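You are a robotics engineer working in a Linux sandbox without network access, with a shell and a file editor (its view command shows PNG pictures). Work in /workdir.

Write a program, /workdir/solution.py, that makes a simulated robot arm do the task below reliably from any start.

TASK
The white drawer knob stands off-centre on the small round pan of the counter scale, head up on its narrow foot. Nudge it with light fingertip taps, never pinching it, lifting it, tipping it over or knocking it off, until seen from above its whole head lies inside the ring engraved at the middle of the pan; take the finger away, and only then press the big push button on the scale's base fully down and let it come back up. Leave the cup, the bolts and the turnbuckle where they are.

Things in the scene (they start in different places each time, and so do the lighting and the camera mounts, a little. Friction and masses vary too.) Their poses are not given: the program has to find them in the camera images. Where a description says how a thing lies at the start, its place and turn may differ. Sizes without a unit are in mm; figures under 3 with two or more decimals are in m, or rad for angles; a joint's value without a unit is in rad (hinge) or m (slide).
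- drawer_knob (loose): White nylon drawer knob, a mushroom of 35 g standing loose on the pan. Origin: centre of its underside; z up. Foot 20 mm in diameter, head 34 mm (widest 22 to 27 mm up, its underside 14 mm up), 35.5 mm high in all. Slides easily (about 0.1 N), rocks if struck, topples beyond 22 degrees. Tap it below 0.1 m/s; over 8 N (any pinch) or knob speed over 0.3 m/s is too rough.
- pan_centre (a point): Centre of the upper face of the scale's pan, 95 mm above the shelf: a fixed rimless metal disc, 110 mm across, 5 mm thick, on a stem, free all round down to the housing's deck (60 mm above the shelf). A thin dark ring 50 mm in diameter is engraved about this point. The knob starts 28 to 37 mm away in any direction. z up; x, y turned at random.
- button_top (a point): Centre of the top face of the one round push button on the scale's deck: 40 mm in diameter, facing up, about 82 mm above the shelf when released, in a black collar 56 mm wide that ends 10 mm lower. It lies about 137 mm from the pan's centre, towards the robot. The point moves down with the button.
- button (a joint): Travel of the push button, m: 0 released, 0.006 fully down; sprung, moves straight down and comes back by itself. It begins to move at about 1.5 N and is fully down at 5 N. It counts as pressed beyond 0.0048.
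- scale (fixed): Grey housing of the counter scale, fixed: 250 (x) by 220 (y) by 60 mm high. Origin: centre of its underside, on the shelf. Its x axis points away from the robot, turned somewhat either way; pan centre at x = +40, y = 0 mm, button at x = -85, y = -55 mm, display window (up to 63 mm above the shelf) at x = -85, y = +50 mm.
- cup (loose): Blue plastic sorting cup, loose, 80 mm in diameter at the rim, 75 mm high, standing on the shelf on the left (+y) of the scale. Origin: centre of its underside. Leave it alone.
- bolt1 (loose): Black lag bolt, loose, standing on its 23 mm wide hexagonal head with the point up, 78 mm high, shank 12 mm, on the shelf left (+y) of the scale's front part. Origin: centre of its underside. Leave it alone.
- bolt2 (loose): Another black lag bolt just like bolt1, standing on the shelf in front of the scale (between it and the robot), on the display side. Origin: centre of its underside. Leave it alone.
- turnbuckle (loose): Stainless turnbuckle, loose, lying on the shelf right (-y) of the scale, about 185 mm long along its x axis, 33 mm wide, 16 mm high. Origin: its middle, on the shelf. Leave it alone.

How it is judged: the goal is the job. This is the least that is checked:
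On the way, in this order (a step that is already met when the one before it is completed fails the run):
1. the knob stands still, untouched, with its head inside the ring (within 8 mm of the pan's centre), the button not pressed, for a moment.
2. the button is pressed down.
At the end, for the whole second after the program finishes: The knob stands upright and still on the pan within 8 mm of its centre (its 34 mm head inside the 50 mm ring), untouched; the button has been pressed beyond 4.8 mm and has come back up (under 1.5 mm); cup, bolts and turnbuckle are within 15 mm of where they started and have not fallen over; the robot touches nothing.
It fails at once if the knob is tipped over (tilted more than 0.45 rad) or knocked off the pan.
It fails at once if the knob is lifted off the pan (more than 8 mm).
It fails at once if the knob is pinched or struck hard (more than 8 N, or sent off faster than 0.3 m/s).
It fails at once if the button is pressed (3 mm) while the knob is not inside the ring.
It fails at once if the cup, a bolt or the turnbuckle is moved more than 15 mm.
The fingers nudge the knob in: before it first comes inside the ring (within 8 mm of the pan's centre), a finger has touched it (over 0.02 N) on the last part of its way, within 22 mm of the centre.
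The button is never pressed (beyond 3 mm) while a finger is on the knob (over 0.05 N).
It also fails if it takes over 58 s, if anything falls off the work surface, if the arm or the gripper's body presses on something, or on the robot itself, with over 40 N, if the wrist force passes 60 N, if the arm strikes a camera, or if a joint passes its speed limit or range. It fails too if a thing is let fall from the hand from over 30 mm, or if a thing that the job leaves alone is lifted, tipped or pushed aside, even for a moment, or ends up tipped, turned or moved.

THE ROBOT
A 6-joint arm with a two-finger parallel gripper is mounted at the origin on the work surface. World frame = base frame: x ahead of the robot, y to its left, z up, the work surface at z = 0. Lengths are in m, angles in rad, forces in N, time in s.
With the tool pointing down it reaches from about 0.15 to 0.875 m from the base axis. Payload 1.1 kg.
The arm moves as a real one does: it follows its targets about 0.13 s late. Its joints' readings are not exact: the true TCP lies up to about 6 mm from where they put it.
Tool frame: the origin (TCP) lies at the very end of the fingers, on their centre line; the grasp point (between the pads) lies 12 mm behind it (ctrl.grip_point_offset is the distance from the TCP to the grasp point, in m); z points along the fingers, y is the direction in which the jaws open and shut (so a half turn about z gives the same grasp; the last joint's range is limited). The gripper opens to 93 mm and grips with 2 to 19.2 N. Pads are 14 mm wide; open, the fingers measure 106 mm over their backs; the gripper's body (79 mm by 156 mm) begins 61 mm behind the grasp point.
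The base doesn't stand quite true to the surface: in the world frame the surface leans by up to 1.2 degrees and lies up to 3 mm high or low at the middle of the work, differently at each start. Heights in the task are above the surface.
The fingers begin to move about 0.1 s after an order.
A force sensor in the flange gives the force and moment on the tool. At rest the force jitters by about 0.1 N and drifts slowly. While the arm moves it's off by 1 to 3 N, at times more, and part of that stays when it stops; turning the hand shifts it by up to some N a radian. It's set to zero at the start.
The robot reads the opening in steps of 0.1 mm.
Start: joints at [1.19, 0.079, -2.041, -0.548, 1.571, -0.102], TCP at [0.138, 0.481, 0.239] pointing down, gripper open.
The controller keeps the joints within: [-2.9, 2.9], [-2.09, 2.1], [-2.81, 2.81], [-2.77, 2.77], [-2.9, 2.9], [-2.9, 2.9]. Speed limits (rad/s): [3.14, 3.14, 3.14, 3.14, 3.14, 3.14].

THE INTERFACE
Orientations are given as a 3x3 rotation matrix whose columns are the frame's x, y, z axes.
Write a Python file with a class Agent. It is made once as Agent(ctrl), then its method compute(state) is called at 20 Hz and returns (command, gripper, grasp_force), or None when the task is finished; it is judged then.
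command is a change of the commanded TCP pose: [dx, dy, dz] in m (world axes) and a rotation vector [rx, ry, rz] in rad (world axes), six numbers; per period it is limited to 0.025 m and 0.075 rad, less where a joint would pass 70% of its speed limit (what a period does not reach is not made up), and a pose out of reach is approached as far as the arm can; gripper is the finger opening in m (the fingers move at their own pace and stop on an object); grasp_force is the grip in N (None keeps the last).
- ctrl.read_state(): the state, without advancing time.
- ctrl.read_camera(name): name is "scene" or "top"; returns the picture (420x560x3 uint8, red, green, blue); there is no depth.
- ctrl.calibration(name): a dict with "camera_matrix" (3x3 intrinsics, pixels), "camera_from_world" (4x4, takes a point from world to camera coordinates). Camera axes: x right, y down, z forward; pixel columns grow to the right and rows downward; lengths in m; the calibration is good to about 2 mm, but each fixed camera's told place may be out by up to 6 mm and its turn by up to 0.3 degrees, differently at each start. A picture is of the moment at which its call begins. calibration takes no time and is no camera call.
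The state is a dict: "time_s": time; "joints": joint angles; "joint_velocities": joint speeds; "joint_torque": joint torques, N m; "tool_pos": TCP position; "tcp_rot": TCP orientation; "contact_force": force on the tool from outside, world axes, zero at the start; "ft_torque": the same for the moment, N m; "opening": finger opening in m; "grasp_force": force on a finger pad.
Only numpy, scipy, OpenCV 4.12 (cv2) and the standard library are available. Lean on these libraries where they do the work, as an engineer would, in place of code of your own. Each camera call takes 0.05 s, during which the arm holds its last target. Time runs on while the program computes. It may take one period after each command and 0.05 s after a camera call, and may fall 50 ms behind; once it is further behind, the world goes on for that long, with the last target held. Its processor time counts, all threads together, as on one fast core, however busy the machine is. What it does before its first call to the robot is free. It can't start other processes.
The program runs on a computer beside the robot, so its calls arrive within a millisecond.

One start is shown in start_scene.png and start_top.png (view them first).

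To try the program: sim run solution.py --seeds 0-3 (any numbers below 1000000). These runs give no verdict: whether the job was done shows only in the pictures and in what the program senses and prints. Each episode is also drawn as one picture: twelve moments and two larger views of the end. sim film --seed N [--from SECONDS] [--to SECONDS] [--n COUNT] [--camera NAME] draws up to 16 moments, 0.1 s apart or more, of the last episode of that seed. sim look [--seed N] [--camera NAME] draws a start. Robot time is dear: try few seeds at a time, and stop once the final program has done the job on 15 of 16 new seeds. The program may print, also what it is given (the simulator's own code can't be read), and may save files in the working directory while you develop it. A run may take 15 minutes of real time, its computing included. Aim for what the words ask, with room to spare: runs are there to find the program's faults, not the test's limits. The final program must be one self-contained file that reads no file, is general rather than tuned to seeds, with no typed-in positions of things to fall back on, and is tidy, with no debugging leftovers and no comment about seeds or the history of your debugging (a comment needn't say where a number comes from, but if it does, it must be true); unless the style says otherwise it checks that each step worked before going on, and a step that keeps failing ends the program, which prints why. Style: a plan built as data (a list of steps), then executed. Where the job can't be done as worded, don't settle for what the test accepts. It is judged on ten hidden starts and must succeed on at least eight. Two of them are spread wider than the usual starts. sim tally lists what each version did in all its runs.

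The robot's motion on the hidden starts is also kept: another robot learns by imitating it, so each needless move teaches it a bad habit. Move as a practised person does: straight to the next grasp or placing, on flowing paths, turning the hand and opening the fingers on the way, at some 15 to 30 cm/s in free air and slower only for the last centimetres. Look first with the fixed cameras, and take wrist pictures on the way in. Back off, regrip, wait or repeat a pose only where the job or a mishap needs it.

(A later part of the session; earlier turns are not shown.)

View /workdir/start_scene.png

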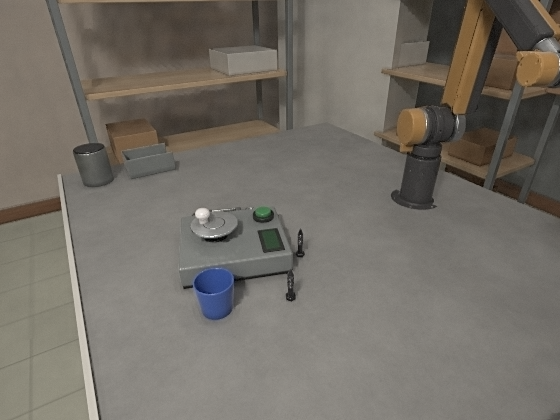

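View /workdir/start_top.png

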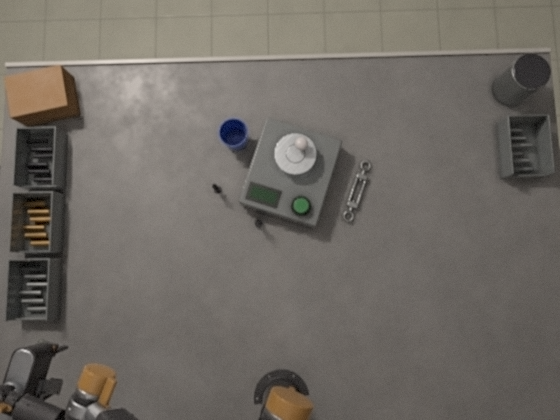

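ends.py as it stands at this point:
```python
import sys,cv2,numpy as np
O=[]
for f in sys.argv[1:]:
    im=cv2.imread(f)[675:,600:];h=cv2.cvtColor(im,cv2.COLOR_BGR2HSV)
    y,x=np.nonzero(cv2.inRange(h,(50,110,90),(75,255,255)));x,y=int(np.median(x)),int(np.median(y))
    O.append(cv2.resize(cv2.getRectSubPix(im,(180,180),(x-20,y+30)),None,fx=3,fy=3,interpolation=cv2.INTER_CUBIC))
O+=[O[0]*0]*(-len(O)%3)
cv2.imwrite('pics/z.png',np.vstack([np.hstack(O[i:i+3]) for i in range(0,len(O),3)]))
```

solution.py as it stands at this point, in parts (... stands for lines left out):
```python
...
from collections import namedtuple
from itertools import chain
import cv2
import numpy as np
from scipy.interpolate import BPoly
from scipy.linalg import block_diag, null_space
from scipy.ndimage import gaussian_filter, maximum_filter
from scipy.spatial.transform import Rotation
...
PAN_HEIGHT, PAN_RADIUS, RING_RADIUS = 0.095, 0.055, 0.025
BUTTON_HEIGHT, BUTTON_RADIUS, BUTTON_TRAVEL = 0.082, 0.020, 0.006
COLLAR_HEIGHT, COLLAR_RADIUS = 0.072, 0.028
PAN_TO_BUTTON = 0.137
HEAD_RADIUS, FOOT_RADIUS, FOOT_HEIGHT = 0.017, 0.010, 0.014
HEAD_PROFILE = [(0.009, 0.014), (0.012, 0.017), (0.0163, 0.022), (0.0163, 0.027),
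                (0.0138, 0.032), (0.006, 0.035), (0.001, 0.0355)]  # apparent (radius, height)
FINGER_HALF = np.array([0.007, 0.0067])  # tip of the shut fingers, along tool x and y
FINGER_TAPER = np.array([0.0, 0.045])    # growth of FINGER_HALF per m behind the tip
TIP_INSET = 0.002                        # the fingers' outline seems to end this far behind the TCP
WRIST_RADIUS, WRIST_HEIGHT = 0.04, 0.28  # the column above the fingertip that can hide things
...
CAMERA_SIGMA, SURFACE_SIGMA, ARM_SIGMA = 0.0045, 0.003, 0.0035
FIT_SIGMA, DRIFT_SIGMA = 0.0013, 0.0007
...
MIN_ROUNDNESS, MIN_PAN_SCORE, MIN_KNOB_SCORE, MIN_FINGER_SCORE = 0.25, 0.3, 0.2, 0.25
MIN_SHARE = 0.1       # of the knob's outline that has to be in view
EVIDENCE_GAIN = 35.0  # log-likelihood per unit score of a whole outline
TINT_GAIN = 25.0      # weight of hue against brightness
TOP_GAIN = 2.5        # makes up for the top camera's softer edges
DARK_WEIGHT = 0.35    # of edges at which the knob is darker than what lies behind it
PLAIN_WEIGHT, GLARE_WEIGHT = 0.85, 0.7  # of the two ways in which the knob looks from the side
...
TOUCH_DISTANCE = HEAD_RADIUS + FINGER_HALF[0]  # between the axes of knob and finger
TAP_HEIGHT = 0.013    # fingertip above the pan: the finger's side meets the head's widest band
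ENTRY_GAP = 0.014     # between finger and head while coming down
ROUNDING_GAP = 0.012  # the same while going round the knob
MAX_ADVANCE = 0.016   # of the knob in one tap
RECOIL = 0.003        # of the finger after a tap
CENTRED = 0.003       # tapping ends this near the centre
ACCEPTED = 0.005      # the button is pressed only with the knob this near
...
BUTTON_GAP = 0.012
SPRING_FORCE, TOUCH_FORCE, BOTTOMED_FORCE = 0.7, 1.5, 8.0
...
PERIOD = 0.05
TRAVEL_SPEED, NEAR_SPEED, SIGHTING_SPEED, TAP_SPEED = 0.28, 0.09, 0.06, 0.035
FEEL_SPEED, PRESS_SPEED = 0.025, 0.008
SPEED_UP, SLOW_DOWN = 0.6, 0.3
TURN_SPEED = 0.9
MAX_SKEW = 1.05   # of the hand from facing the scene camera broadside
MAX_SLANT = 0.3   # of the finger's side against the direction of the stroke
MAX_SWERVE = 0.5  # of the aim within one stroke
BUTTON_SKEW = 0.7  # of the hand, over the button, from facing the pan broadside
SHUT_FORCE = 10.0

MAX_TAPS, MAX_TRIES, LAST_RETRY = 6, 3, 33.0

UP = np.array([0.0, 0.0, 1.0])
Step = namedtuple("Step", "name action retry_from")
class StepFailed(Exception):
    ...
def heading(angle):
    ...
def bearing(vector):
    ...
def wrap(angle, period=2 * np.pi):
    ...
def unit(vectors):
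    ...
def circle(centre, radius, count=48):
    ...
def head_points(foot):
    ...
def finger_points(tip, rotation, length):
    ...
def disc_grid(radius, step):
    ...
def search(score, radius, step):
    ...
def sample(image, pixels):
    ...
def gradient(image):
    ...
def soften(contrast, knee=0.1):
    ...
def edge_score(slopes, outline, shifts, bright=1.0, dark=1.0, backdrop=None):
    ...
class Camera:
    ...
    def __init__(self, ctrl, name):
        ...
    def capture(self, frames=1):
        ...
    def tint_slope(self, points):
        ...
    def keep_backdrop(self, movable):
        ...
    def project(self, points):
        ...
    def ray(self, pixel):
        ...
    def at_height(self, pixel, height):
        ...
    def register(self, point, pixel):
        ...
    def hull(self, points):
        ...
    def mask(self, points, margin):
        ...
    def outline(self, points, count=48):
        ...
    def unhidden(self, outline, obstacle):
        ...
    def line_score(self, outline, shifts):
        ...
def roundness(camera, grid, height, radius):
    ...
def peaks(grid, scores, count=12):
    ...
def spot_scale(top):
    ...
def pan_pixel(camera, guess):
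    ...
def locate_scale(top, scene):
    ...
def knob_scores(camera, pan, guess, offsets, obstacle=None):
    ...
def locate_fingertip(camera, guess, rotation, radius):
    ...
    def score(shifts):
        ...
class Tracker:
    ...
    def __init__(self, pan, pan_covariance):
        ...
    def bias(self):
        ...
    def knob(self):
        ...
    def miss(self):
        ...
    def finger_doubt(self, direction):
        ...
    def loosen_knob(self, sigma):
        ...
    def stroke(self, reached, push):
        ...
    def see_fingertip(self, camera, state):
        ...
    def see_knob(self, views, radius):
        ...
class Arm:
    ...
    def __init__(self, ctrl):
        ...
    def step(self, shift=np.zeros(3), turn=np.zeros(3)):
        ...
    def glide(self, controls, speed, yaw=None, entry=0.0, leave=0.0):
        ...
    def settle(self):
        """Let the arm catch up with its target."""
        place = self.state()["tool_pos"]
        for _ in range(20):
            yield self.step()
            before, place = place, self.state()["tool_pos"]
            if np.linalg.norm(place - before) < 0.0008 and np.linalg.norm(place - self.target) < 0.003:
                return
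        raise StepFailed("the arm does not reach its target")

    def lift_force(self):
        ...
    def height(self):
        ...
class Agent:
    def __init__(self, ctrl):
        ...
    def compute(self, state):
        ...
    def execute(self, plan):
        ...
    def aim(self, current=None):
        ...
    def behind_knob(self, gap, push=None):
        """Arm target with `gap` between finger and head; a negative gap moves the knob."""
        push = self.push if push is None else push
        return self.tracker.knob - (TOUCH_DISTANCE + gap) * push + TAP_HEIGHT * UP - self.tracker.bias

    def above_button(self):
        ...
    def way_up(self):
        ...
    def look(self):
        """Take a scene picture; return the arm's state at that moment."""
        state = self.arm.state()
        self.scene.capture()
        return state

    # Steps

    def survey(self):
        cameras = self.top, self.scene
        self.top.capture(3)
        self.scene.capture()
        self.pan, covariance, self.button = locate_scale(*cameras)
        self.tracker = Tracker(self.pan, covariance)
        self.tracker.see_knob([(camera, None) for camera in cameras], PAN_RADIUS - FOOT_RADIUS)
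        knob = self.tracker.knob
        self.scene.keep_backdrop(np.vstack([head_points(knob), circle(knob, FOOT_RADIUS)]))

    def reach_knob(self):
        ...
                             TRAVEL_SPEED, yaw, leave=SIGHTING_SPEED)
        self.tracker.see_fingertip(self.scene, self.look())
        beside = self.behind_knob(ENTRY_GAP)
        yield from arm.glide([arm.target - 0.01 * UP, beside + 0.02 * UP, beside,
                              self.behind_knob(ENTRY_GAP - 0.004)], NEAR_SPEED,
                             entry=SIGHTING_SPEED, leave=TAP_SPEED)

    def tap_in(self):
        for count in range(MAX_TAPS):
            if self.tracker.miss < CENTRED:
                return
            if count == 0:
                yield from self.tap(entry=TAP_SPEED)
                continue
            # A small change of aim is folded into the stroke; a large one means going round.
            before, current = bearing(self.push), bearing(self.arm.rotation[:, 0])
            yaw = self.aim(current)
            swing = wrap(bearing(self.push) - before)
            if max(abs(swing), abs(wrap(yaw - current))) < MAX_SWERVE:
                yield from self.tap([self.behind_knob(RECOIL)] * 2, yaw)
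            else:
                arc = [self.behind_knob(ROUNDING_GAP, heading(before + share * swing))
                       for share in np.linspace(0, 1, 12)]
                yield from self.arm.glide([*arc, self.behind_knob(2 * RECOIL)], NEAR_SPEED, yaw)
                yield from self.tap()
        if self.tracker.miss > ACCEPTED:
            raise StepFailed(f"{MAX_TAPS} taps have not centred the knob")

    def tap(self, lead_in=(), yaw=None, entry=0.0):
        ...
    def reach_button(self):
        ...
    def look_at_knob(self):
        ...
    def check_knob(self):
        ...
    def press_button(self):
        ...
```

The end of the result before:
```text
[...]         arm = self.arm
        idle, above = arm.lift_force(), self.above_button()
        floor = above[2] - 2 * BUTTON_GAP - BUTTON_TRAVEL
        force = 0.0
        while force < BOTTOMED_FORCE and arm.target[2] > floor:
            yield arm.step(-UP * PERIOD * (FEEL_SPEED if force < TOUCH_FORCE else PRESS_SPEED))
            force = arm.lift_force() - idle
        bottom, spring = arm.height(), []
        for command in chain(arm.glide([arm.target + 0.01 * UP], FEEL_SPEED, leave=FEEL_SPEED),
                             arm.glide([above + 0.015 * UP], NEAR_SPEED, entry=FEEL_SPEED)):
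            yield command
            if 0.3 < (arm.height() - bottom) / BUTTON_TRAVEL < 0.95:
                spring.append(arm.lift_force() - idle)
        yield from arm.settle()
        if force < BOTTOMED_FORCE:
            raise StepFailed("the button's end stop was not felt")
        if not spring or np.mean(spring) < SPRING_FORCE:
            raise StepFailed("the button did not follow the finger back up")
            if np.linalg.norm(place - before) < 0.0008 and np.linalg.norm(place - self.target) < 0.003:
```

```bash
cd /workdir; python3 - <<'E'
s=open('src.py').read()
def rep(a,b):
    global s
    assert s.count(a)==1,(s.count(a),a); s=s.replace(a,b)
rep("            if np.linalg.norm(place - before) < 0.0008 and np.linalg.norm","            still = np.linalg.norm(place - before) < 0.0008\n            if still and np.linalg.norm")
rep("        return self.tracker.knob - (TOUCH_DISTANCE + gap) * push + TAP_HEIGHT * UP - self.tracker.bias","        tip = self.tracker.knob - (TOUCH_DISTANCE + gap) * push + TAP_HEIGHT * UP\n        return tip - self.tracker.bias")
rep("    def survey(self):\n",'    def survey(self):\n        """Find the pan, the button and the knob before the arm comes into view."""\n')
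rep("    def tap_in(self):\n",'    def tap_in(self):\n        """Tap and look, aiming afresh each time, until the knob is at the centre."""\n')
rep("1.05   #","1.05    #");rep("0.3   #","0.3    #");rep("0.5  # of the aim","0.5   # of the aim")
open('src.py','w').write(s)
E
grep -v -E '^\s*(LOG|SNAP)\(' src.py > solution.py; grep -n -i -E 'LOG\(|SNAP|DBG|seed' solution.py | grep -v np.log; sim run solution.py --seeds 200-207 | tee logB | grep -v -e drawn -e printed
cat > ends.py <<'E'
import sys,cv2,numpy as np
O=[]
for f in sys.argv[1:]:
    F=cv2.imread(f)[675:]
    for im,(dx,dy) in((F[:,:600],(70,15)),(F[:,600:],(0,-50))):
        y,x=np.nonzero(cv2.inRange(cv2.cvtColor(im,cv2.COLOR_BGR2HSV),(105,120,60),(130,255,255)));x,y=int(np.median(x)),int(np.median(y))
        O.append(cv2.resize(cv2.getRectSubPix(im,(200,180),(x+dx,y+dy)),None,fx=2.3,fy=2.3,interpolation=cv2.INTER_CUBIC))
cv2.imwrite('pics/z.png',np.vstack([np.hstack(O[i:i+4]) for i in range(0,len(O),4)]))
E
python3 ends.py $(grep -o '/workdir/pics/.*png' logB)
```

View /workdir/pics/z.png

```text
seed 200: ran (12.03 s, 0.18 s of it while the program computed)
  peaks (forces smoothed over 0.04 s; joint_speed as a share of its limit): {'wrist_N': 19.26, 'joint_speed': 0.26}
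    Done: knob 1.7 mm from the centre, button pressed and released.
seed 201: ran (11.67 s, 0.17 s of it while the program computed)
  peaks (forces smoothed over 0.04 s; joint_speed as a share of its limit): {'wrist_N': 15.18, 'joint_speed': 0.22}
    Done: knob 2.6 mm from the centre, button pressed and released.
seed 202: ran (11.08 s, 0.18 s of it while the program computed)
  peaks (forces smoothed over 0.04 s; joint_speed as a share of its limit): {'wrist_N': 15.09, 'joint_speed': 0.25}
    Done: knob 4.8 mm from the centre, button pressed and released.
seed 203: ran (11.35 s, 0.2 s of it while the program computed)
  peaks (forces smoothed over 0.04 s; joint_speed as a share of its limit): {'wrist_N': 16.78, 'joint_speed': 0.23}
    Done: knob 0.6 mm from the centre, button pressed and released.
seed 204: ran (10.33 s, 0.13 s of it while the program computed)
  peaks (forces smoothed over 0.04 s; joint_speed as a share of its limit): {'wrist_N': 18.24, 'joint_speed': 0.2}
    Done: knob 1.2 mm from the centre, button pressed and released.
seed 205: ran (10.93 s, 0.13 s of it while the program computed)
  peaks (forces smoothed over 0.04 s; joint_speed as a share of its limit): {'wrist_N': 16.9, 'joint_speed': 0.27}
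    Done: knob 2.0 mm from the centre, button pressed and released.
seed 206: ran (11.23 s, 0.13 s of it while the program computed)
  peaks (forces smoothed over 0.04 s; joint_speed as a share of its limit): {'wrist_N': 15.72, 'joint_speed': 0.24}
    Done: knob 1.1 mm from the centre, button pressed and released.
seed 207: ran (11.29 s, 0.14 s of it while the program computed)
  peaks (forces smoothed over 0.04 s; joint_speed as a share of its limit): {'wrist_N': 17.45, 'joint_speed': 0.31}
    Done: knob 0.7 mm from the centre, button pressed and released.
8 run
```

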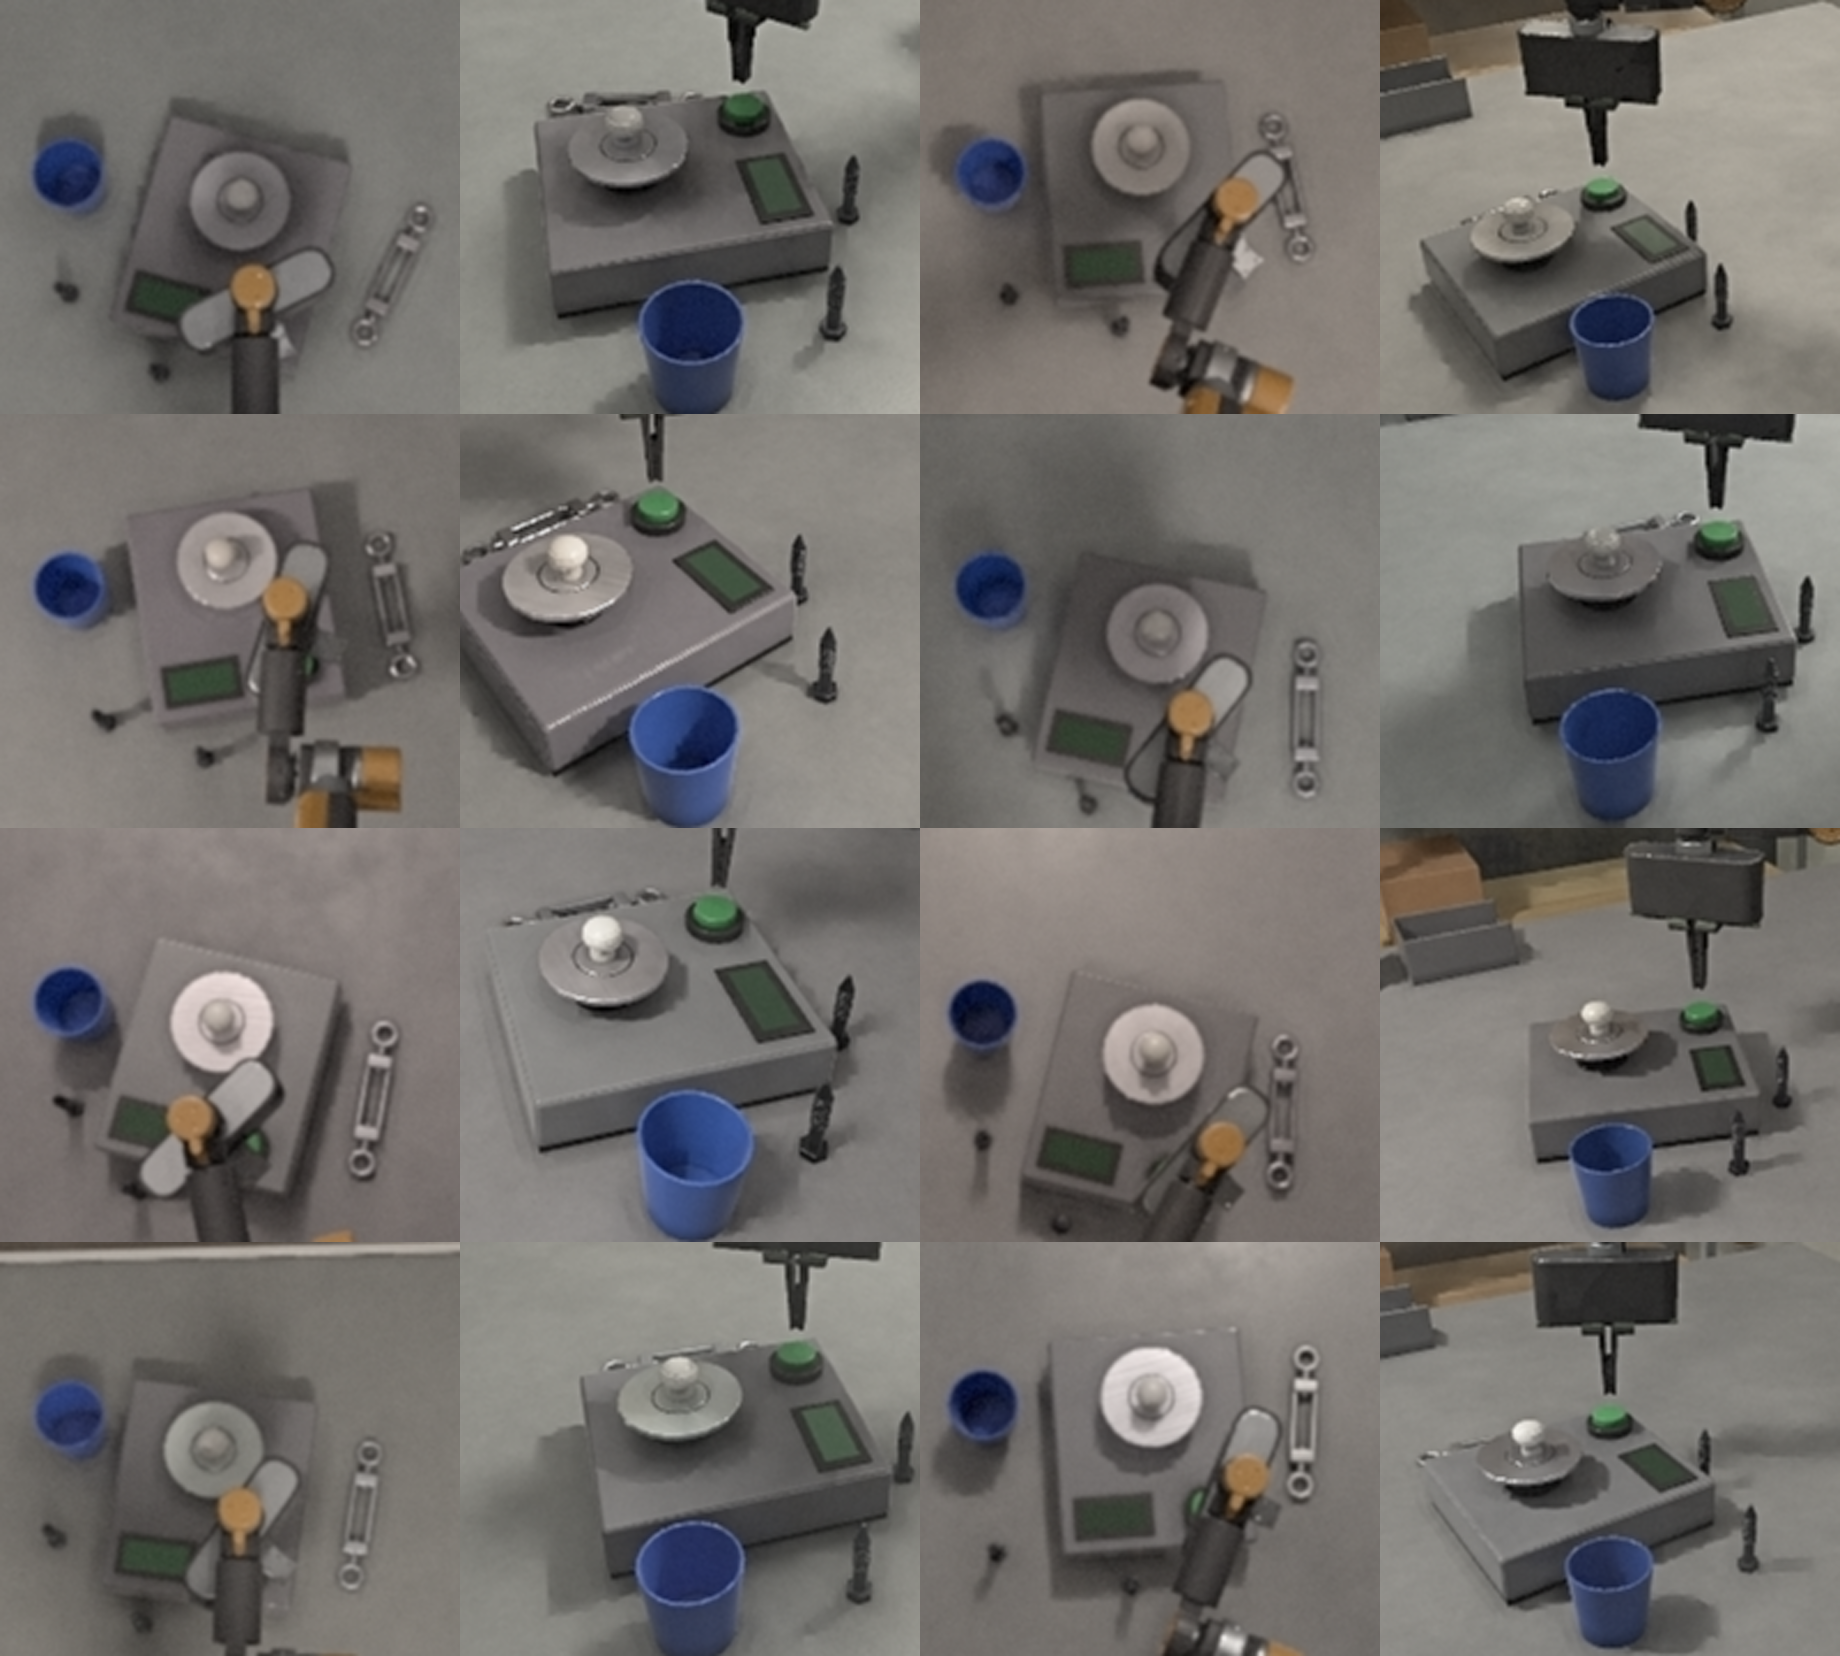

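```bash
cd /workdir; sim run solution.py --seeds 208-215 | tee logC | grep -v -e drawn -e printed; python3 ends.py $(grep -o '/workdir/pics/.*png' logC); sim tally
```

View /workdir/pics/z.png

```text
seed 208: ran (10.76 s, 0.16 s of it while the program computed)
  peaks (forces smoothed over 0.04 s; joint_speed as a share of its limit): {'wrist_N': 18.55, 'joint_speed': 0.2}
    Done: knob 0.5 mm from the centre, button pressed and released.
seed 209: ran (10.0 s, 0.15 s of it while the program computed)
  peaks (forces smoothed over 0.04 s; joint_speed as a share of its limit): {'wrist_N': 14.58, 'joint_speed': 0.34}
    Done: knob 2.1 mm from the centre, button pressed and released.
seed 210: ran (10.92 s, 0.17 s of it while the program computed)
  peaks (forces smoothed over 0.04 s; joint_speed as a share of its limit): {'wrist_N': 21.03, 'joint_speed': 0.3}
    Done: knob 1.6 mm from the centre, button pressed and released.
seed 211: ran (10.76 s, 0.16 s of it while the program computed)
  peaks (forces smoothed over 0.04 s; joint_speed as a share of its limit): {'wrist_N': 17.23, 'joint_speed': 0.22}
    Done: knob 1.3 mm from the centre, button pressed and released.
seed 212: ran (11.07 s, 0.12 s of it while the program computed)
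  peaks (forces smoothed over 0.04 s; joint_speed as a share of its limit): {'wrist_N': 17.24, 'joint_speed': 0.21}
    Done: knob 1.7 mm from the centre, button pressed and released.
seed 213: ran (9.77 s, 0.12 s of it while the program computed)
  peaks (forces smoothed over 0.04 s; joint_speed as a share of its limit): {'wrist_N': 19.91, 'joint_speed': 0.22}
    Done: knob 1.4 mm from the centre, button pressed and released.
seed 214: ran (11.21 s, 0.16 s of it while the program computed)
  peaks (forces smoothed over 0.04 s; joint_speed as a share of its limit): {'wrist_N': 17.23, 'joint_speed': 0.2}
    Done: knob 1.2 mm from the centre, button pressed and released.
seed 215: ran (11.35 s, 0.15 s of it while the program computed)
  peaks (forces smoothed over 0.04 s; joint_speed as a share of its limit): {'wrist_N': 16.17, 'joint_speed': 0.28}
    Done: knob 1.9 mm from the centre, button pressed and released.
8 run
version 1, grab.py: 24 runs, on seeds 0-7,20-35; peak wrist force 0 N, highest fall 0 mm, largest shift of a thing to be left alone 0 mm
version 2, hand.py: 1 runs, on seeds 0; peak wrist force 0 N, highest fall 0 mm, largest shift of a thing to be left alone 0 mm
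version 3, dev.py: 3 runs, on seeds 0-2; peak wrist force 0 N, highest fall 0 mm, largest shift of a thing to be left alone 0 mm
version 4, dev.py: 1 runs, on seeds 0; peak wrist force 19 N, highest fall 0 mm, largest shift of a thing to be left alone 0 mm
version 5, dev.py: 6 runs, on seeds 1-6; peak wrist force 16 N, highest fall 0 mm, largest shift of a thing to be left alone 0 mm
version 6, dev.py: 4 runs, on seeds 1,4,6-7; peak wrist force 17 N, highest fall 0 mm, largest shift of a thing to be left alone 0 mm
version 7, solution.py: 6 runs, on seeds 100-105; peak wrist force 18 N, highest fall 0 mm, largest shift of a thing to be left alone 0 mm
version 8, dev.py: 2 runs, on seeds 102,105; peak wrist force 16 N, highest fall 0 mm, largest shift of a thing to be left alone 0 mm
version 9, dev.py: 3 runs, on seeds 101-102,105; peak wrist force 18 N, highest fall 0 mm, largest shift of a thing to be left alone 0 mm
version 10, dev.py: 4 runs, on seeds 31,33,35,102; peak wrist force 21 N, highest fall 0 mm, largest shift of a thing to be left alone 0 mm
version 11, dev.py: 1 runs, on seeds 27; peak wrist force 17 N, highest fall 0 mm, largest shift of a thing to be left alone 0 mm
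version 12, solution.py as it stands: 16 runs, on seeds 200-215; peak wrist force 21 N, highest fall 0 mm, largest shift of a thing to be left alone 0 mm
numpy/_core/fromnumeric.py:3860: RuntimeWarning: Mean of empty slice.
  return _methods._mean(a, axis=axis, dtype=dtype,
numpy/_core/_methods.py:144: RuntimeWarning: invalid value encountered in scalar divide
  ret = ret.dtype.type(ret / rcount)
Traceback (most recent call last):
  File "/workdir/ends.py", line 6, in <module>
    y,x=np.nonzero(cv2.inRange(cv2.cvtColor(im,cv2.COLOR_BGR2HSV),(105,120,60),(130,255,255)));x,y=int(np.median(x)),int(np.median(y))
                                                                                                   ~~~^^^^^^^^^^^^^^
ValueError: cannot convert float NaN to integer
```

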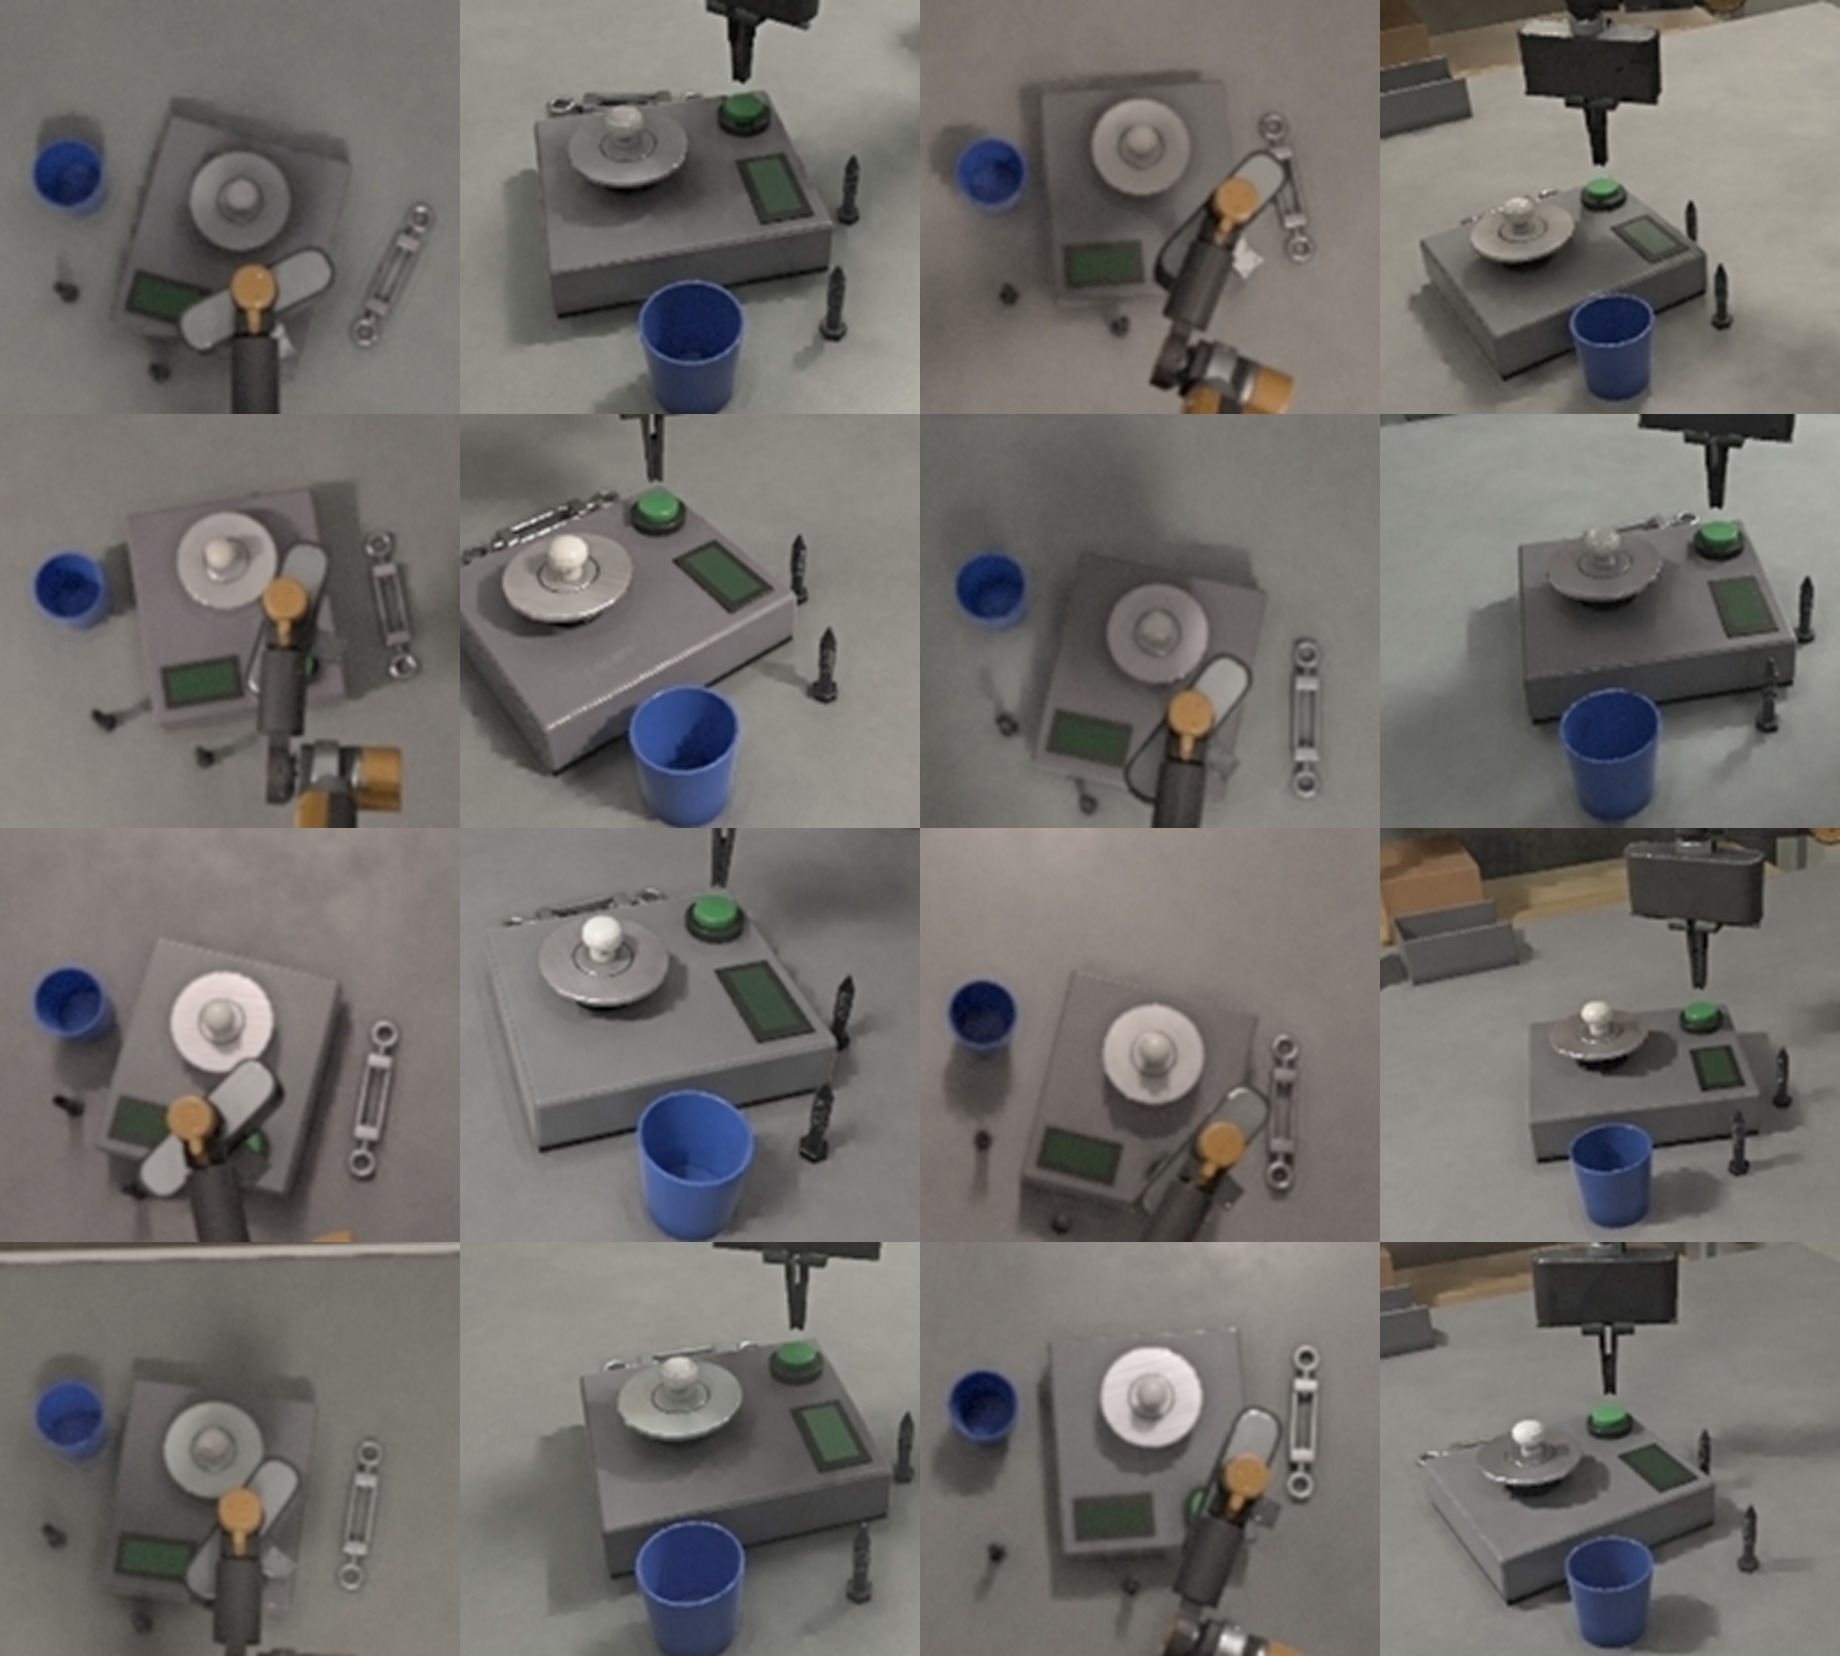

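```bash
cd /workdir; sed -i 's/(105,120,60)/(105,75,40)/' ends.py; python3 ends.py $(grep -o '/workdir/pics/.*png' logC); cp $(sim film --seed 215 --from 3.4 --to 9.4 --n 16 --camera scene | grep -o '/workdir/pics/.*png') pics/z2.png
```

View /workdir/pics/z.png

View /workdir/pics/z2.png

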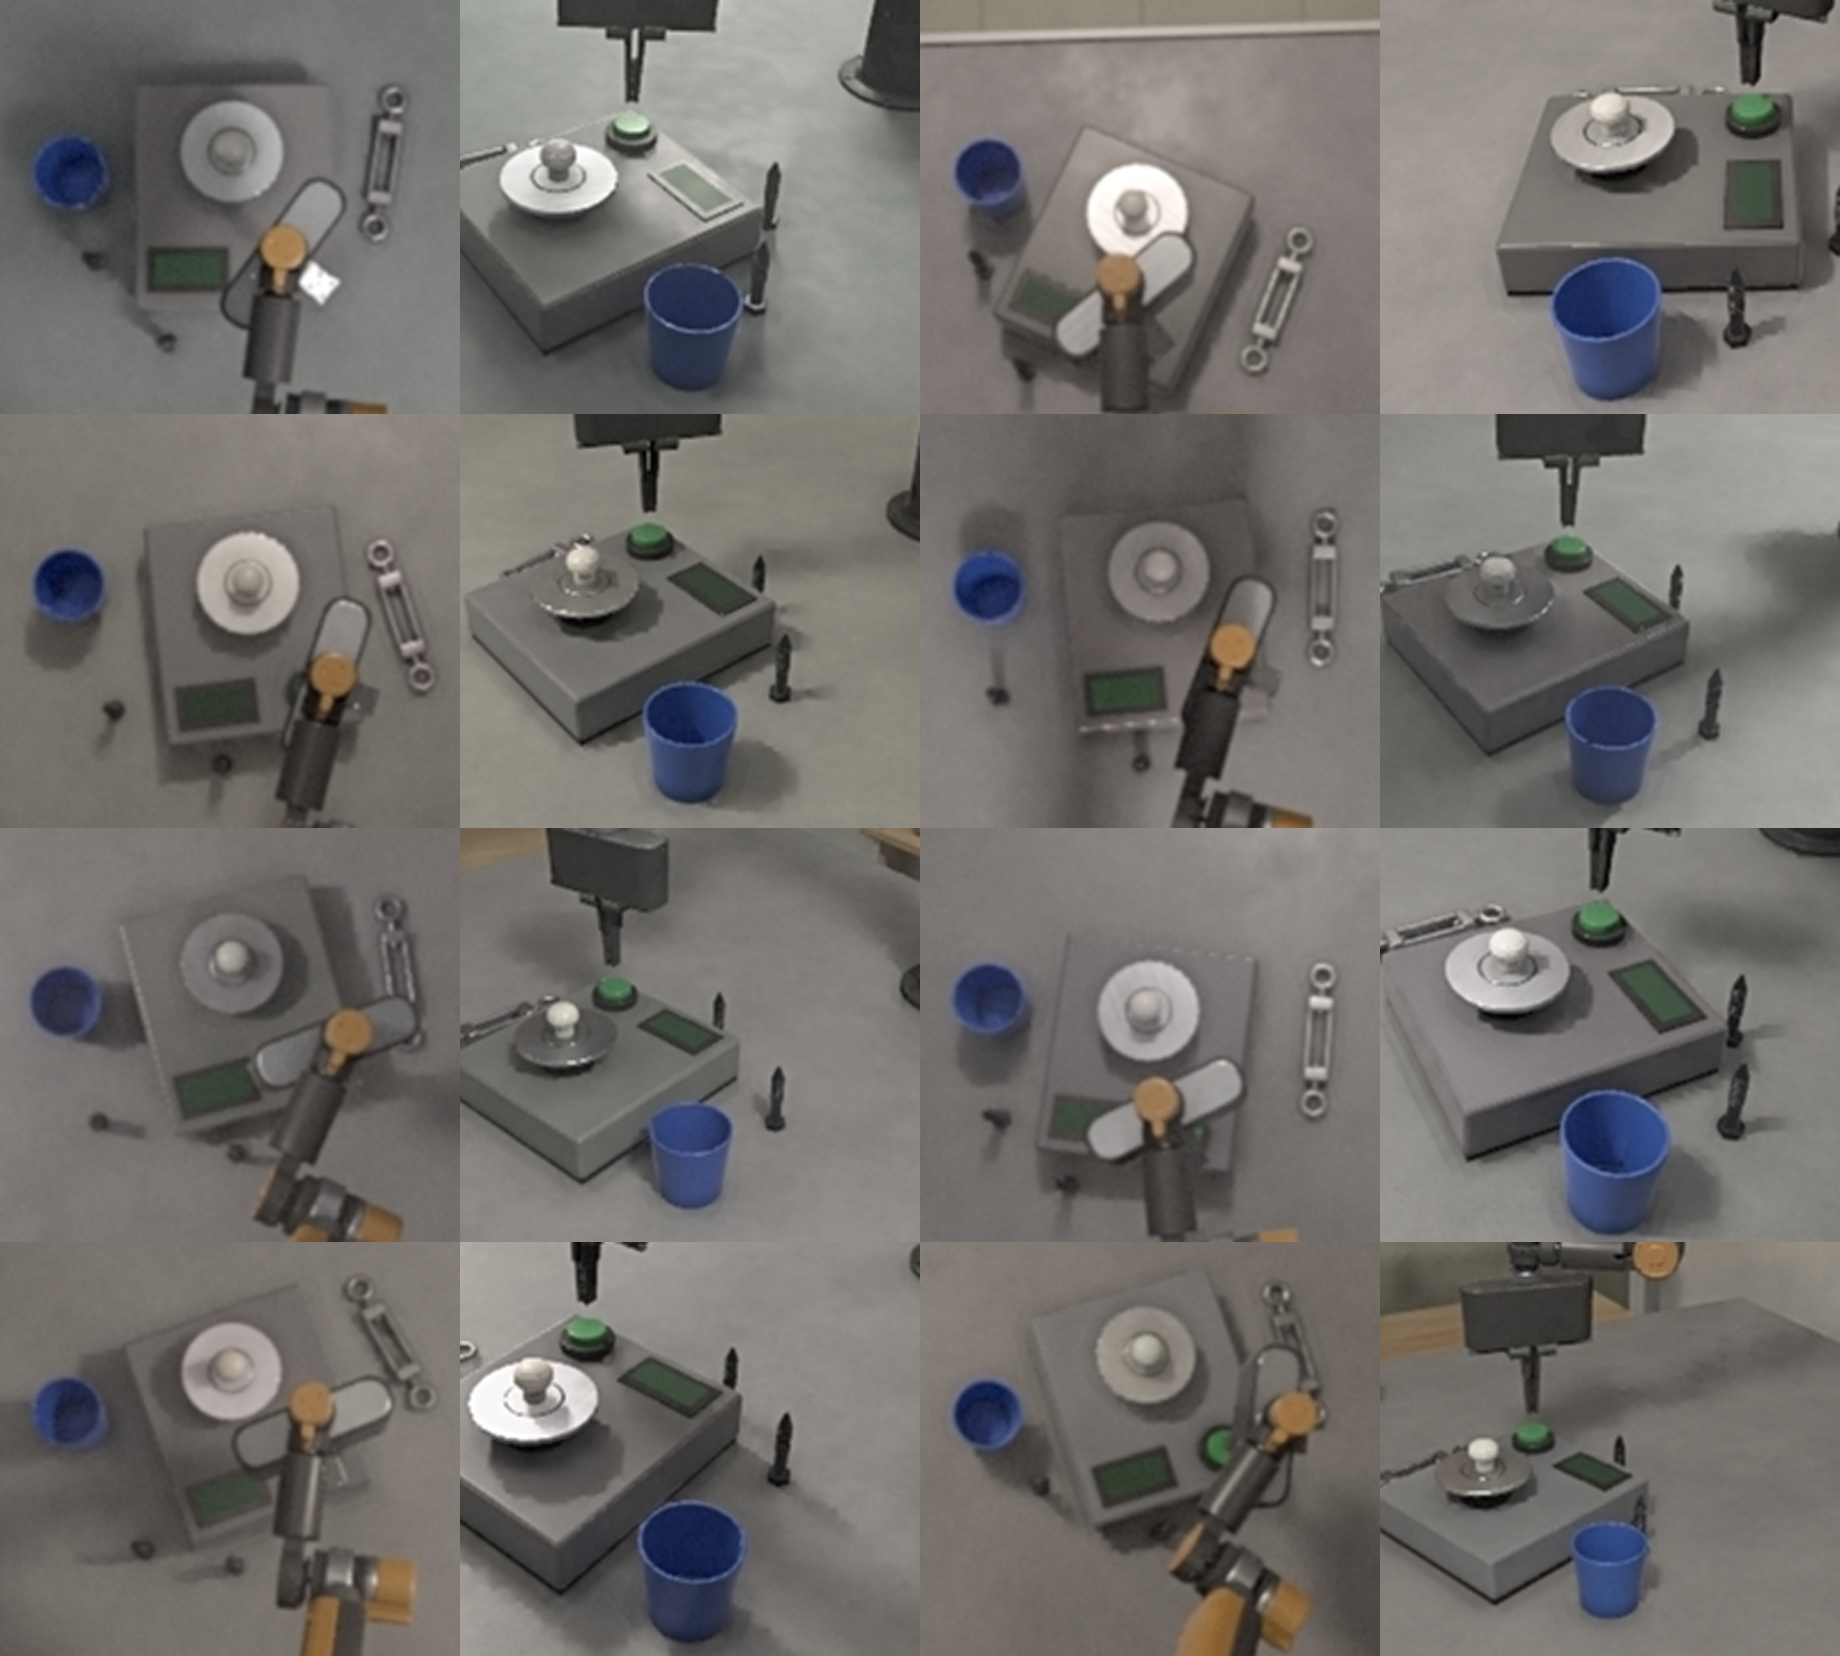

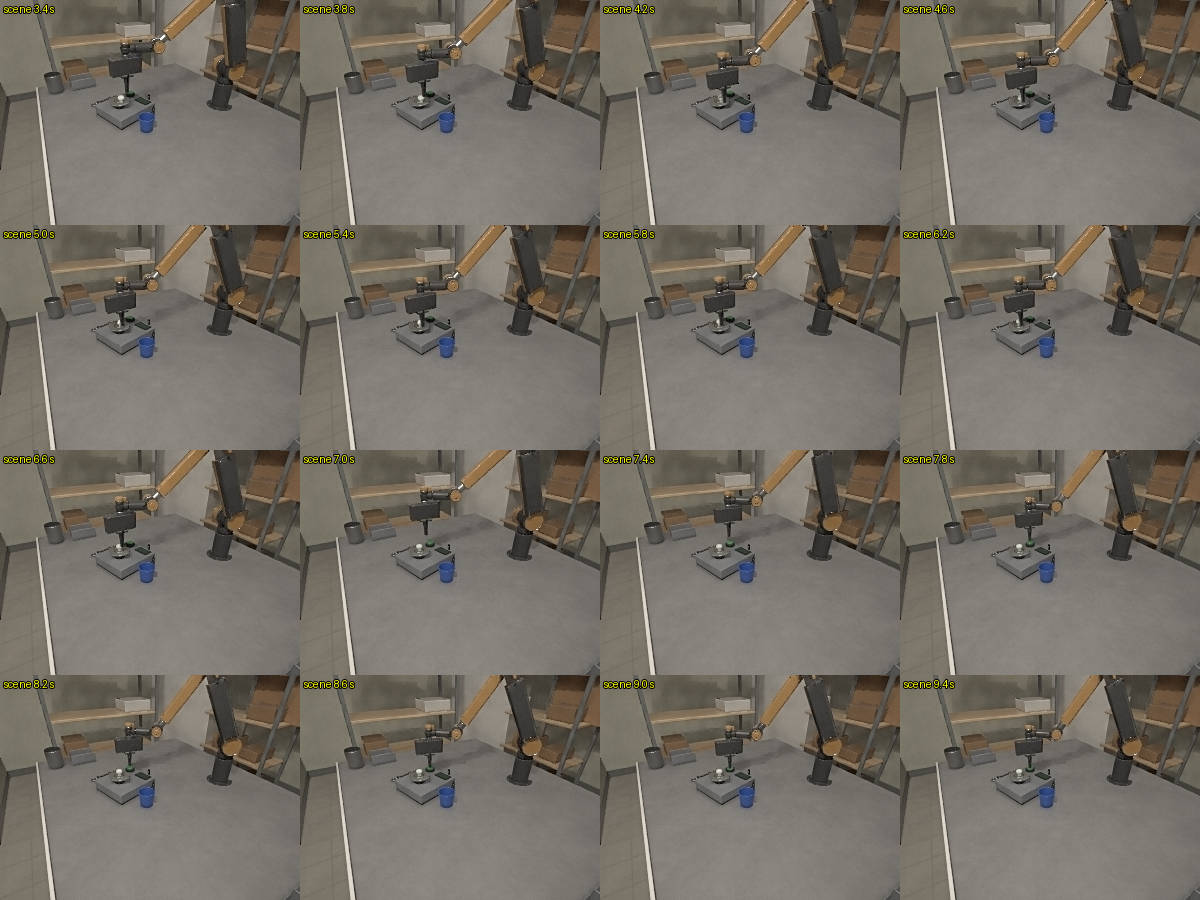

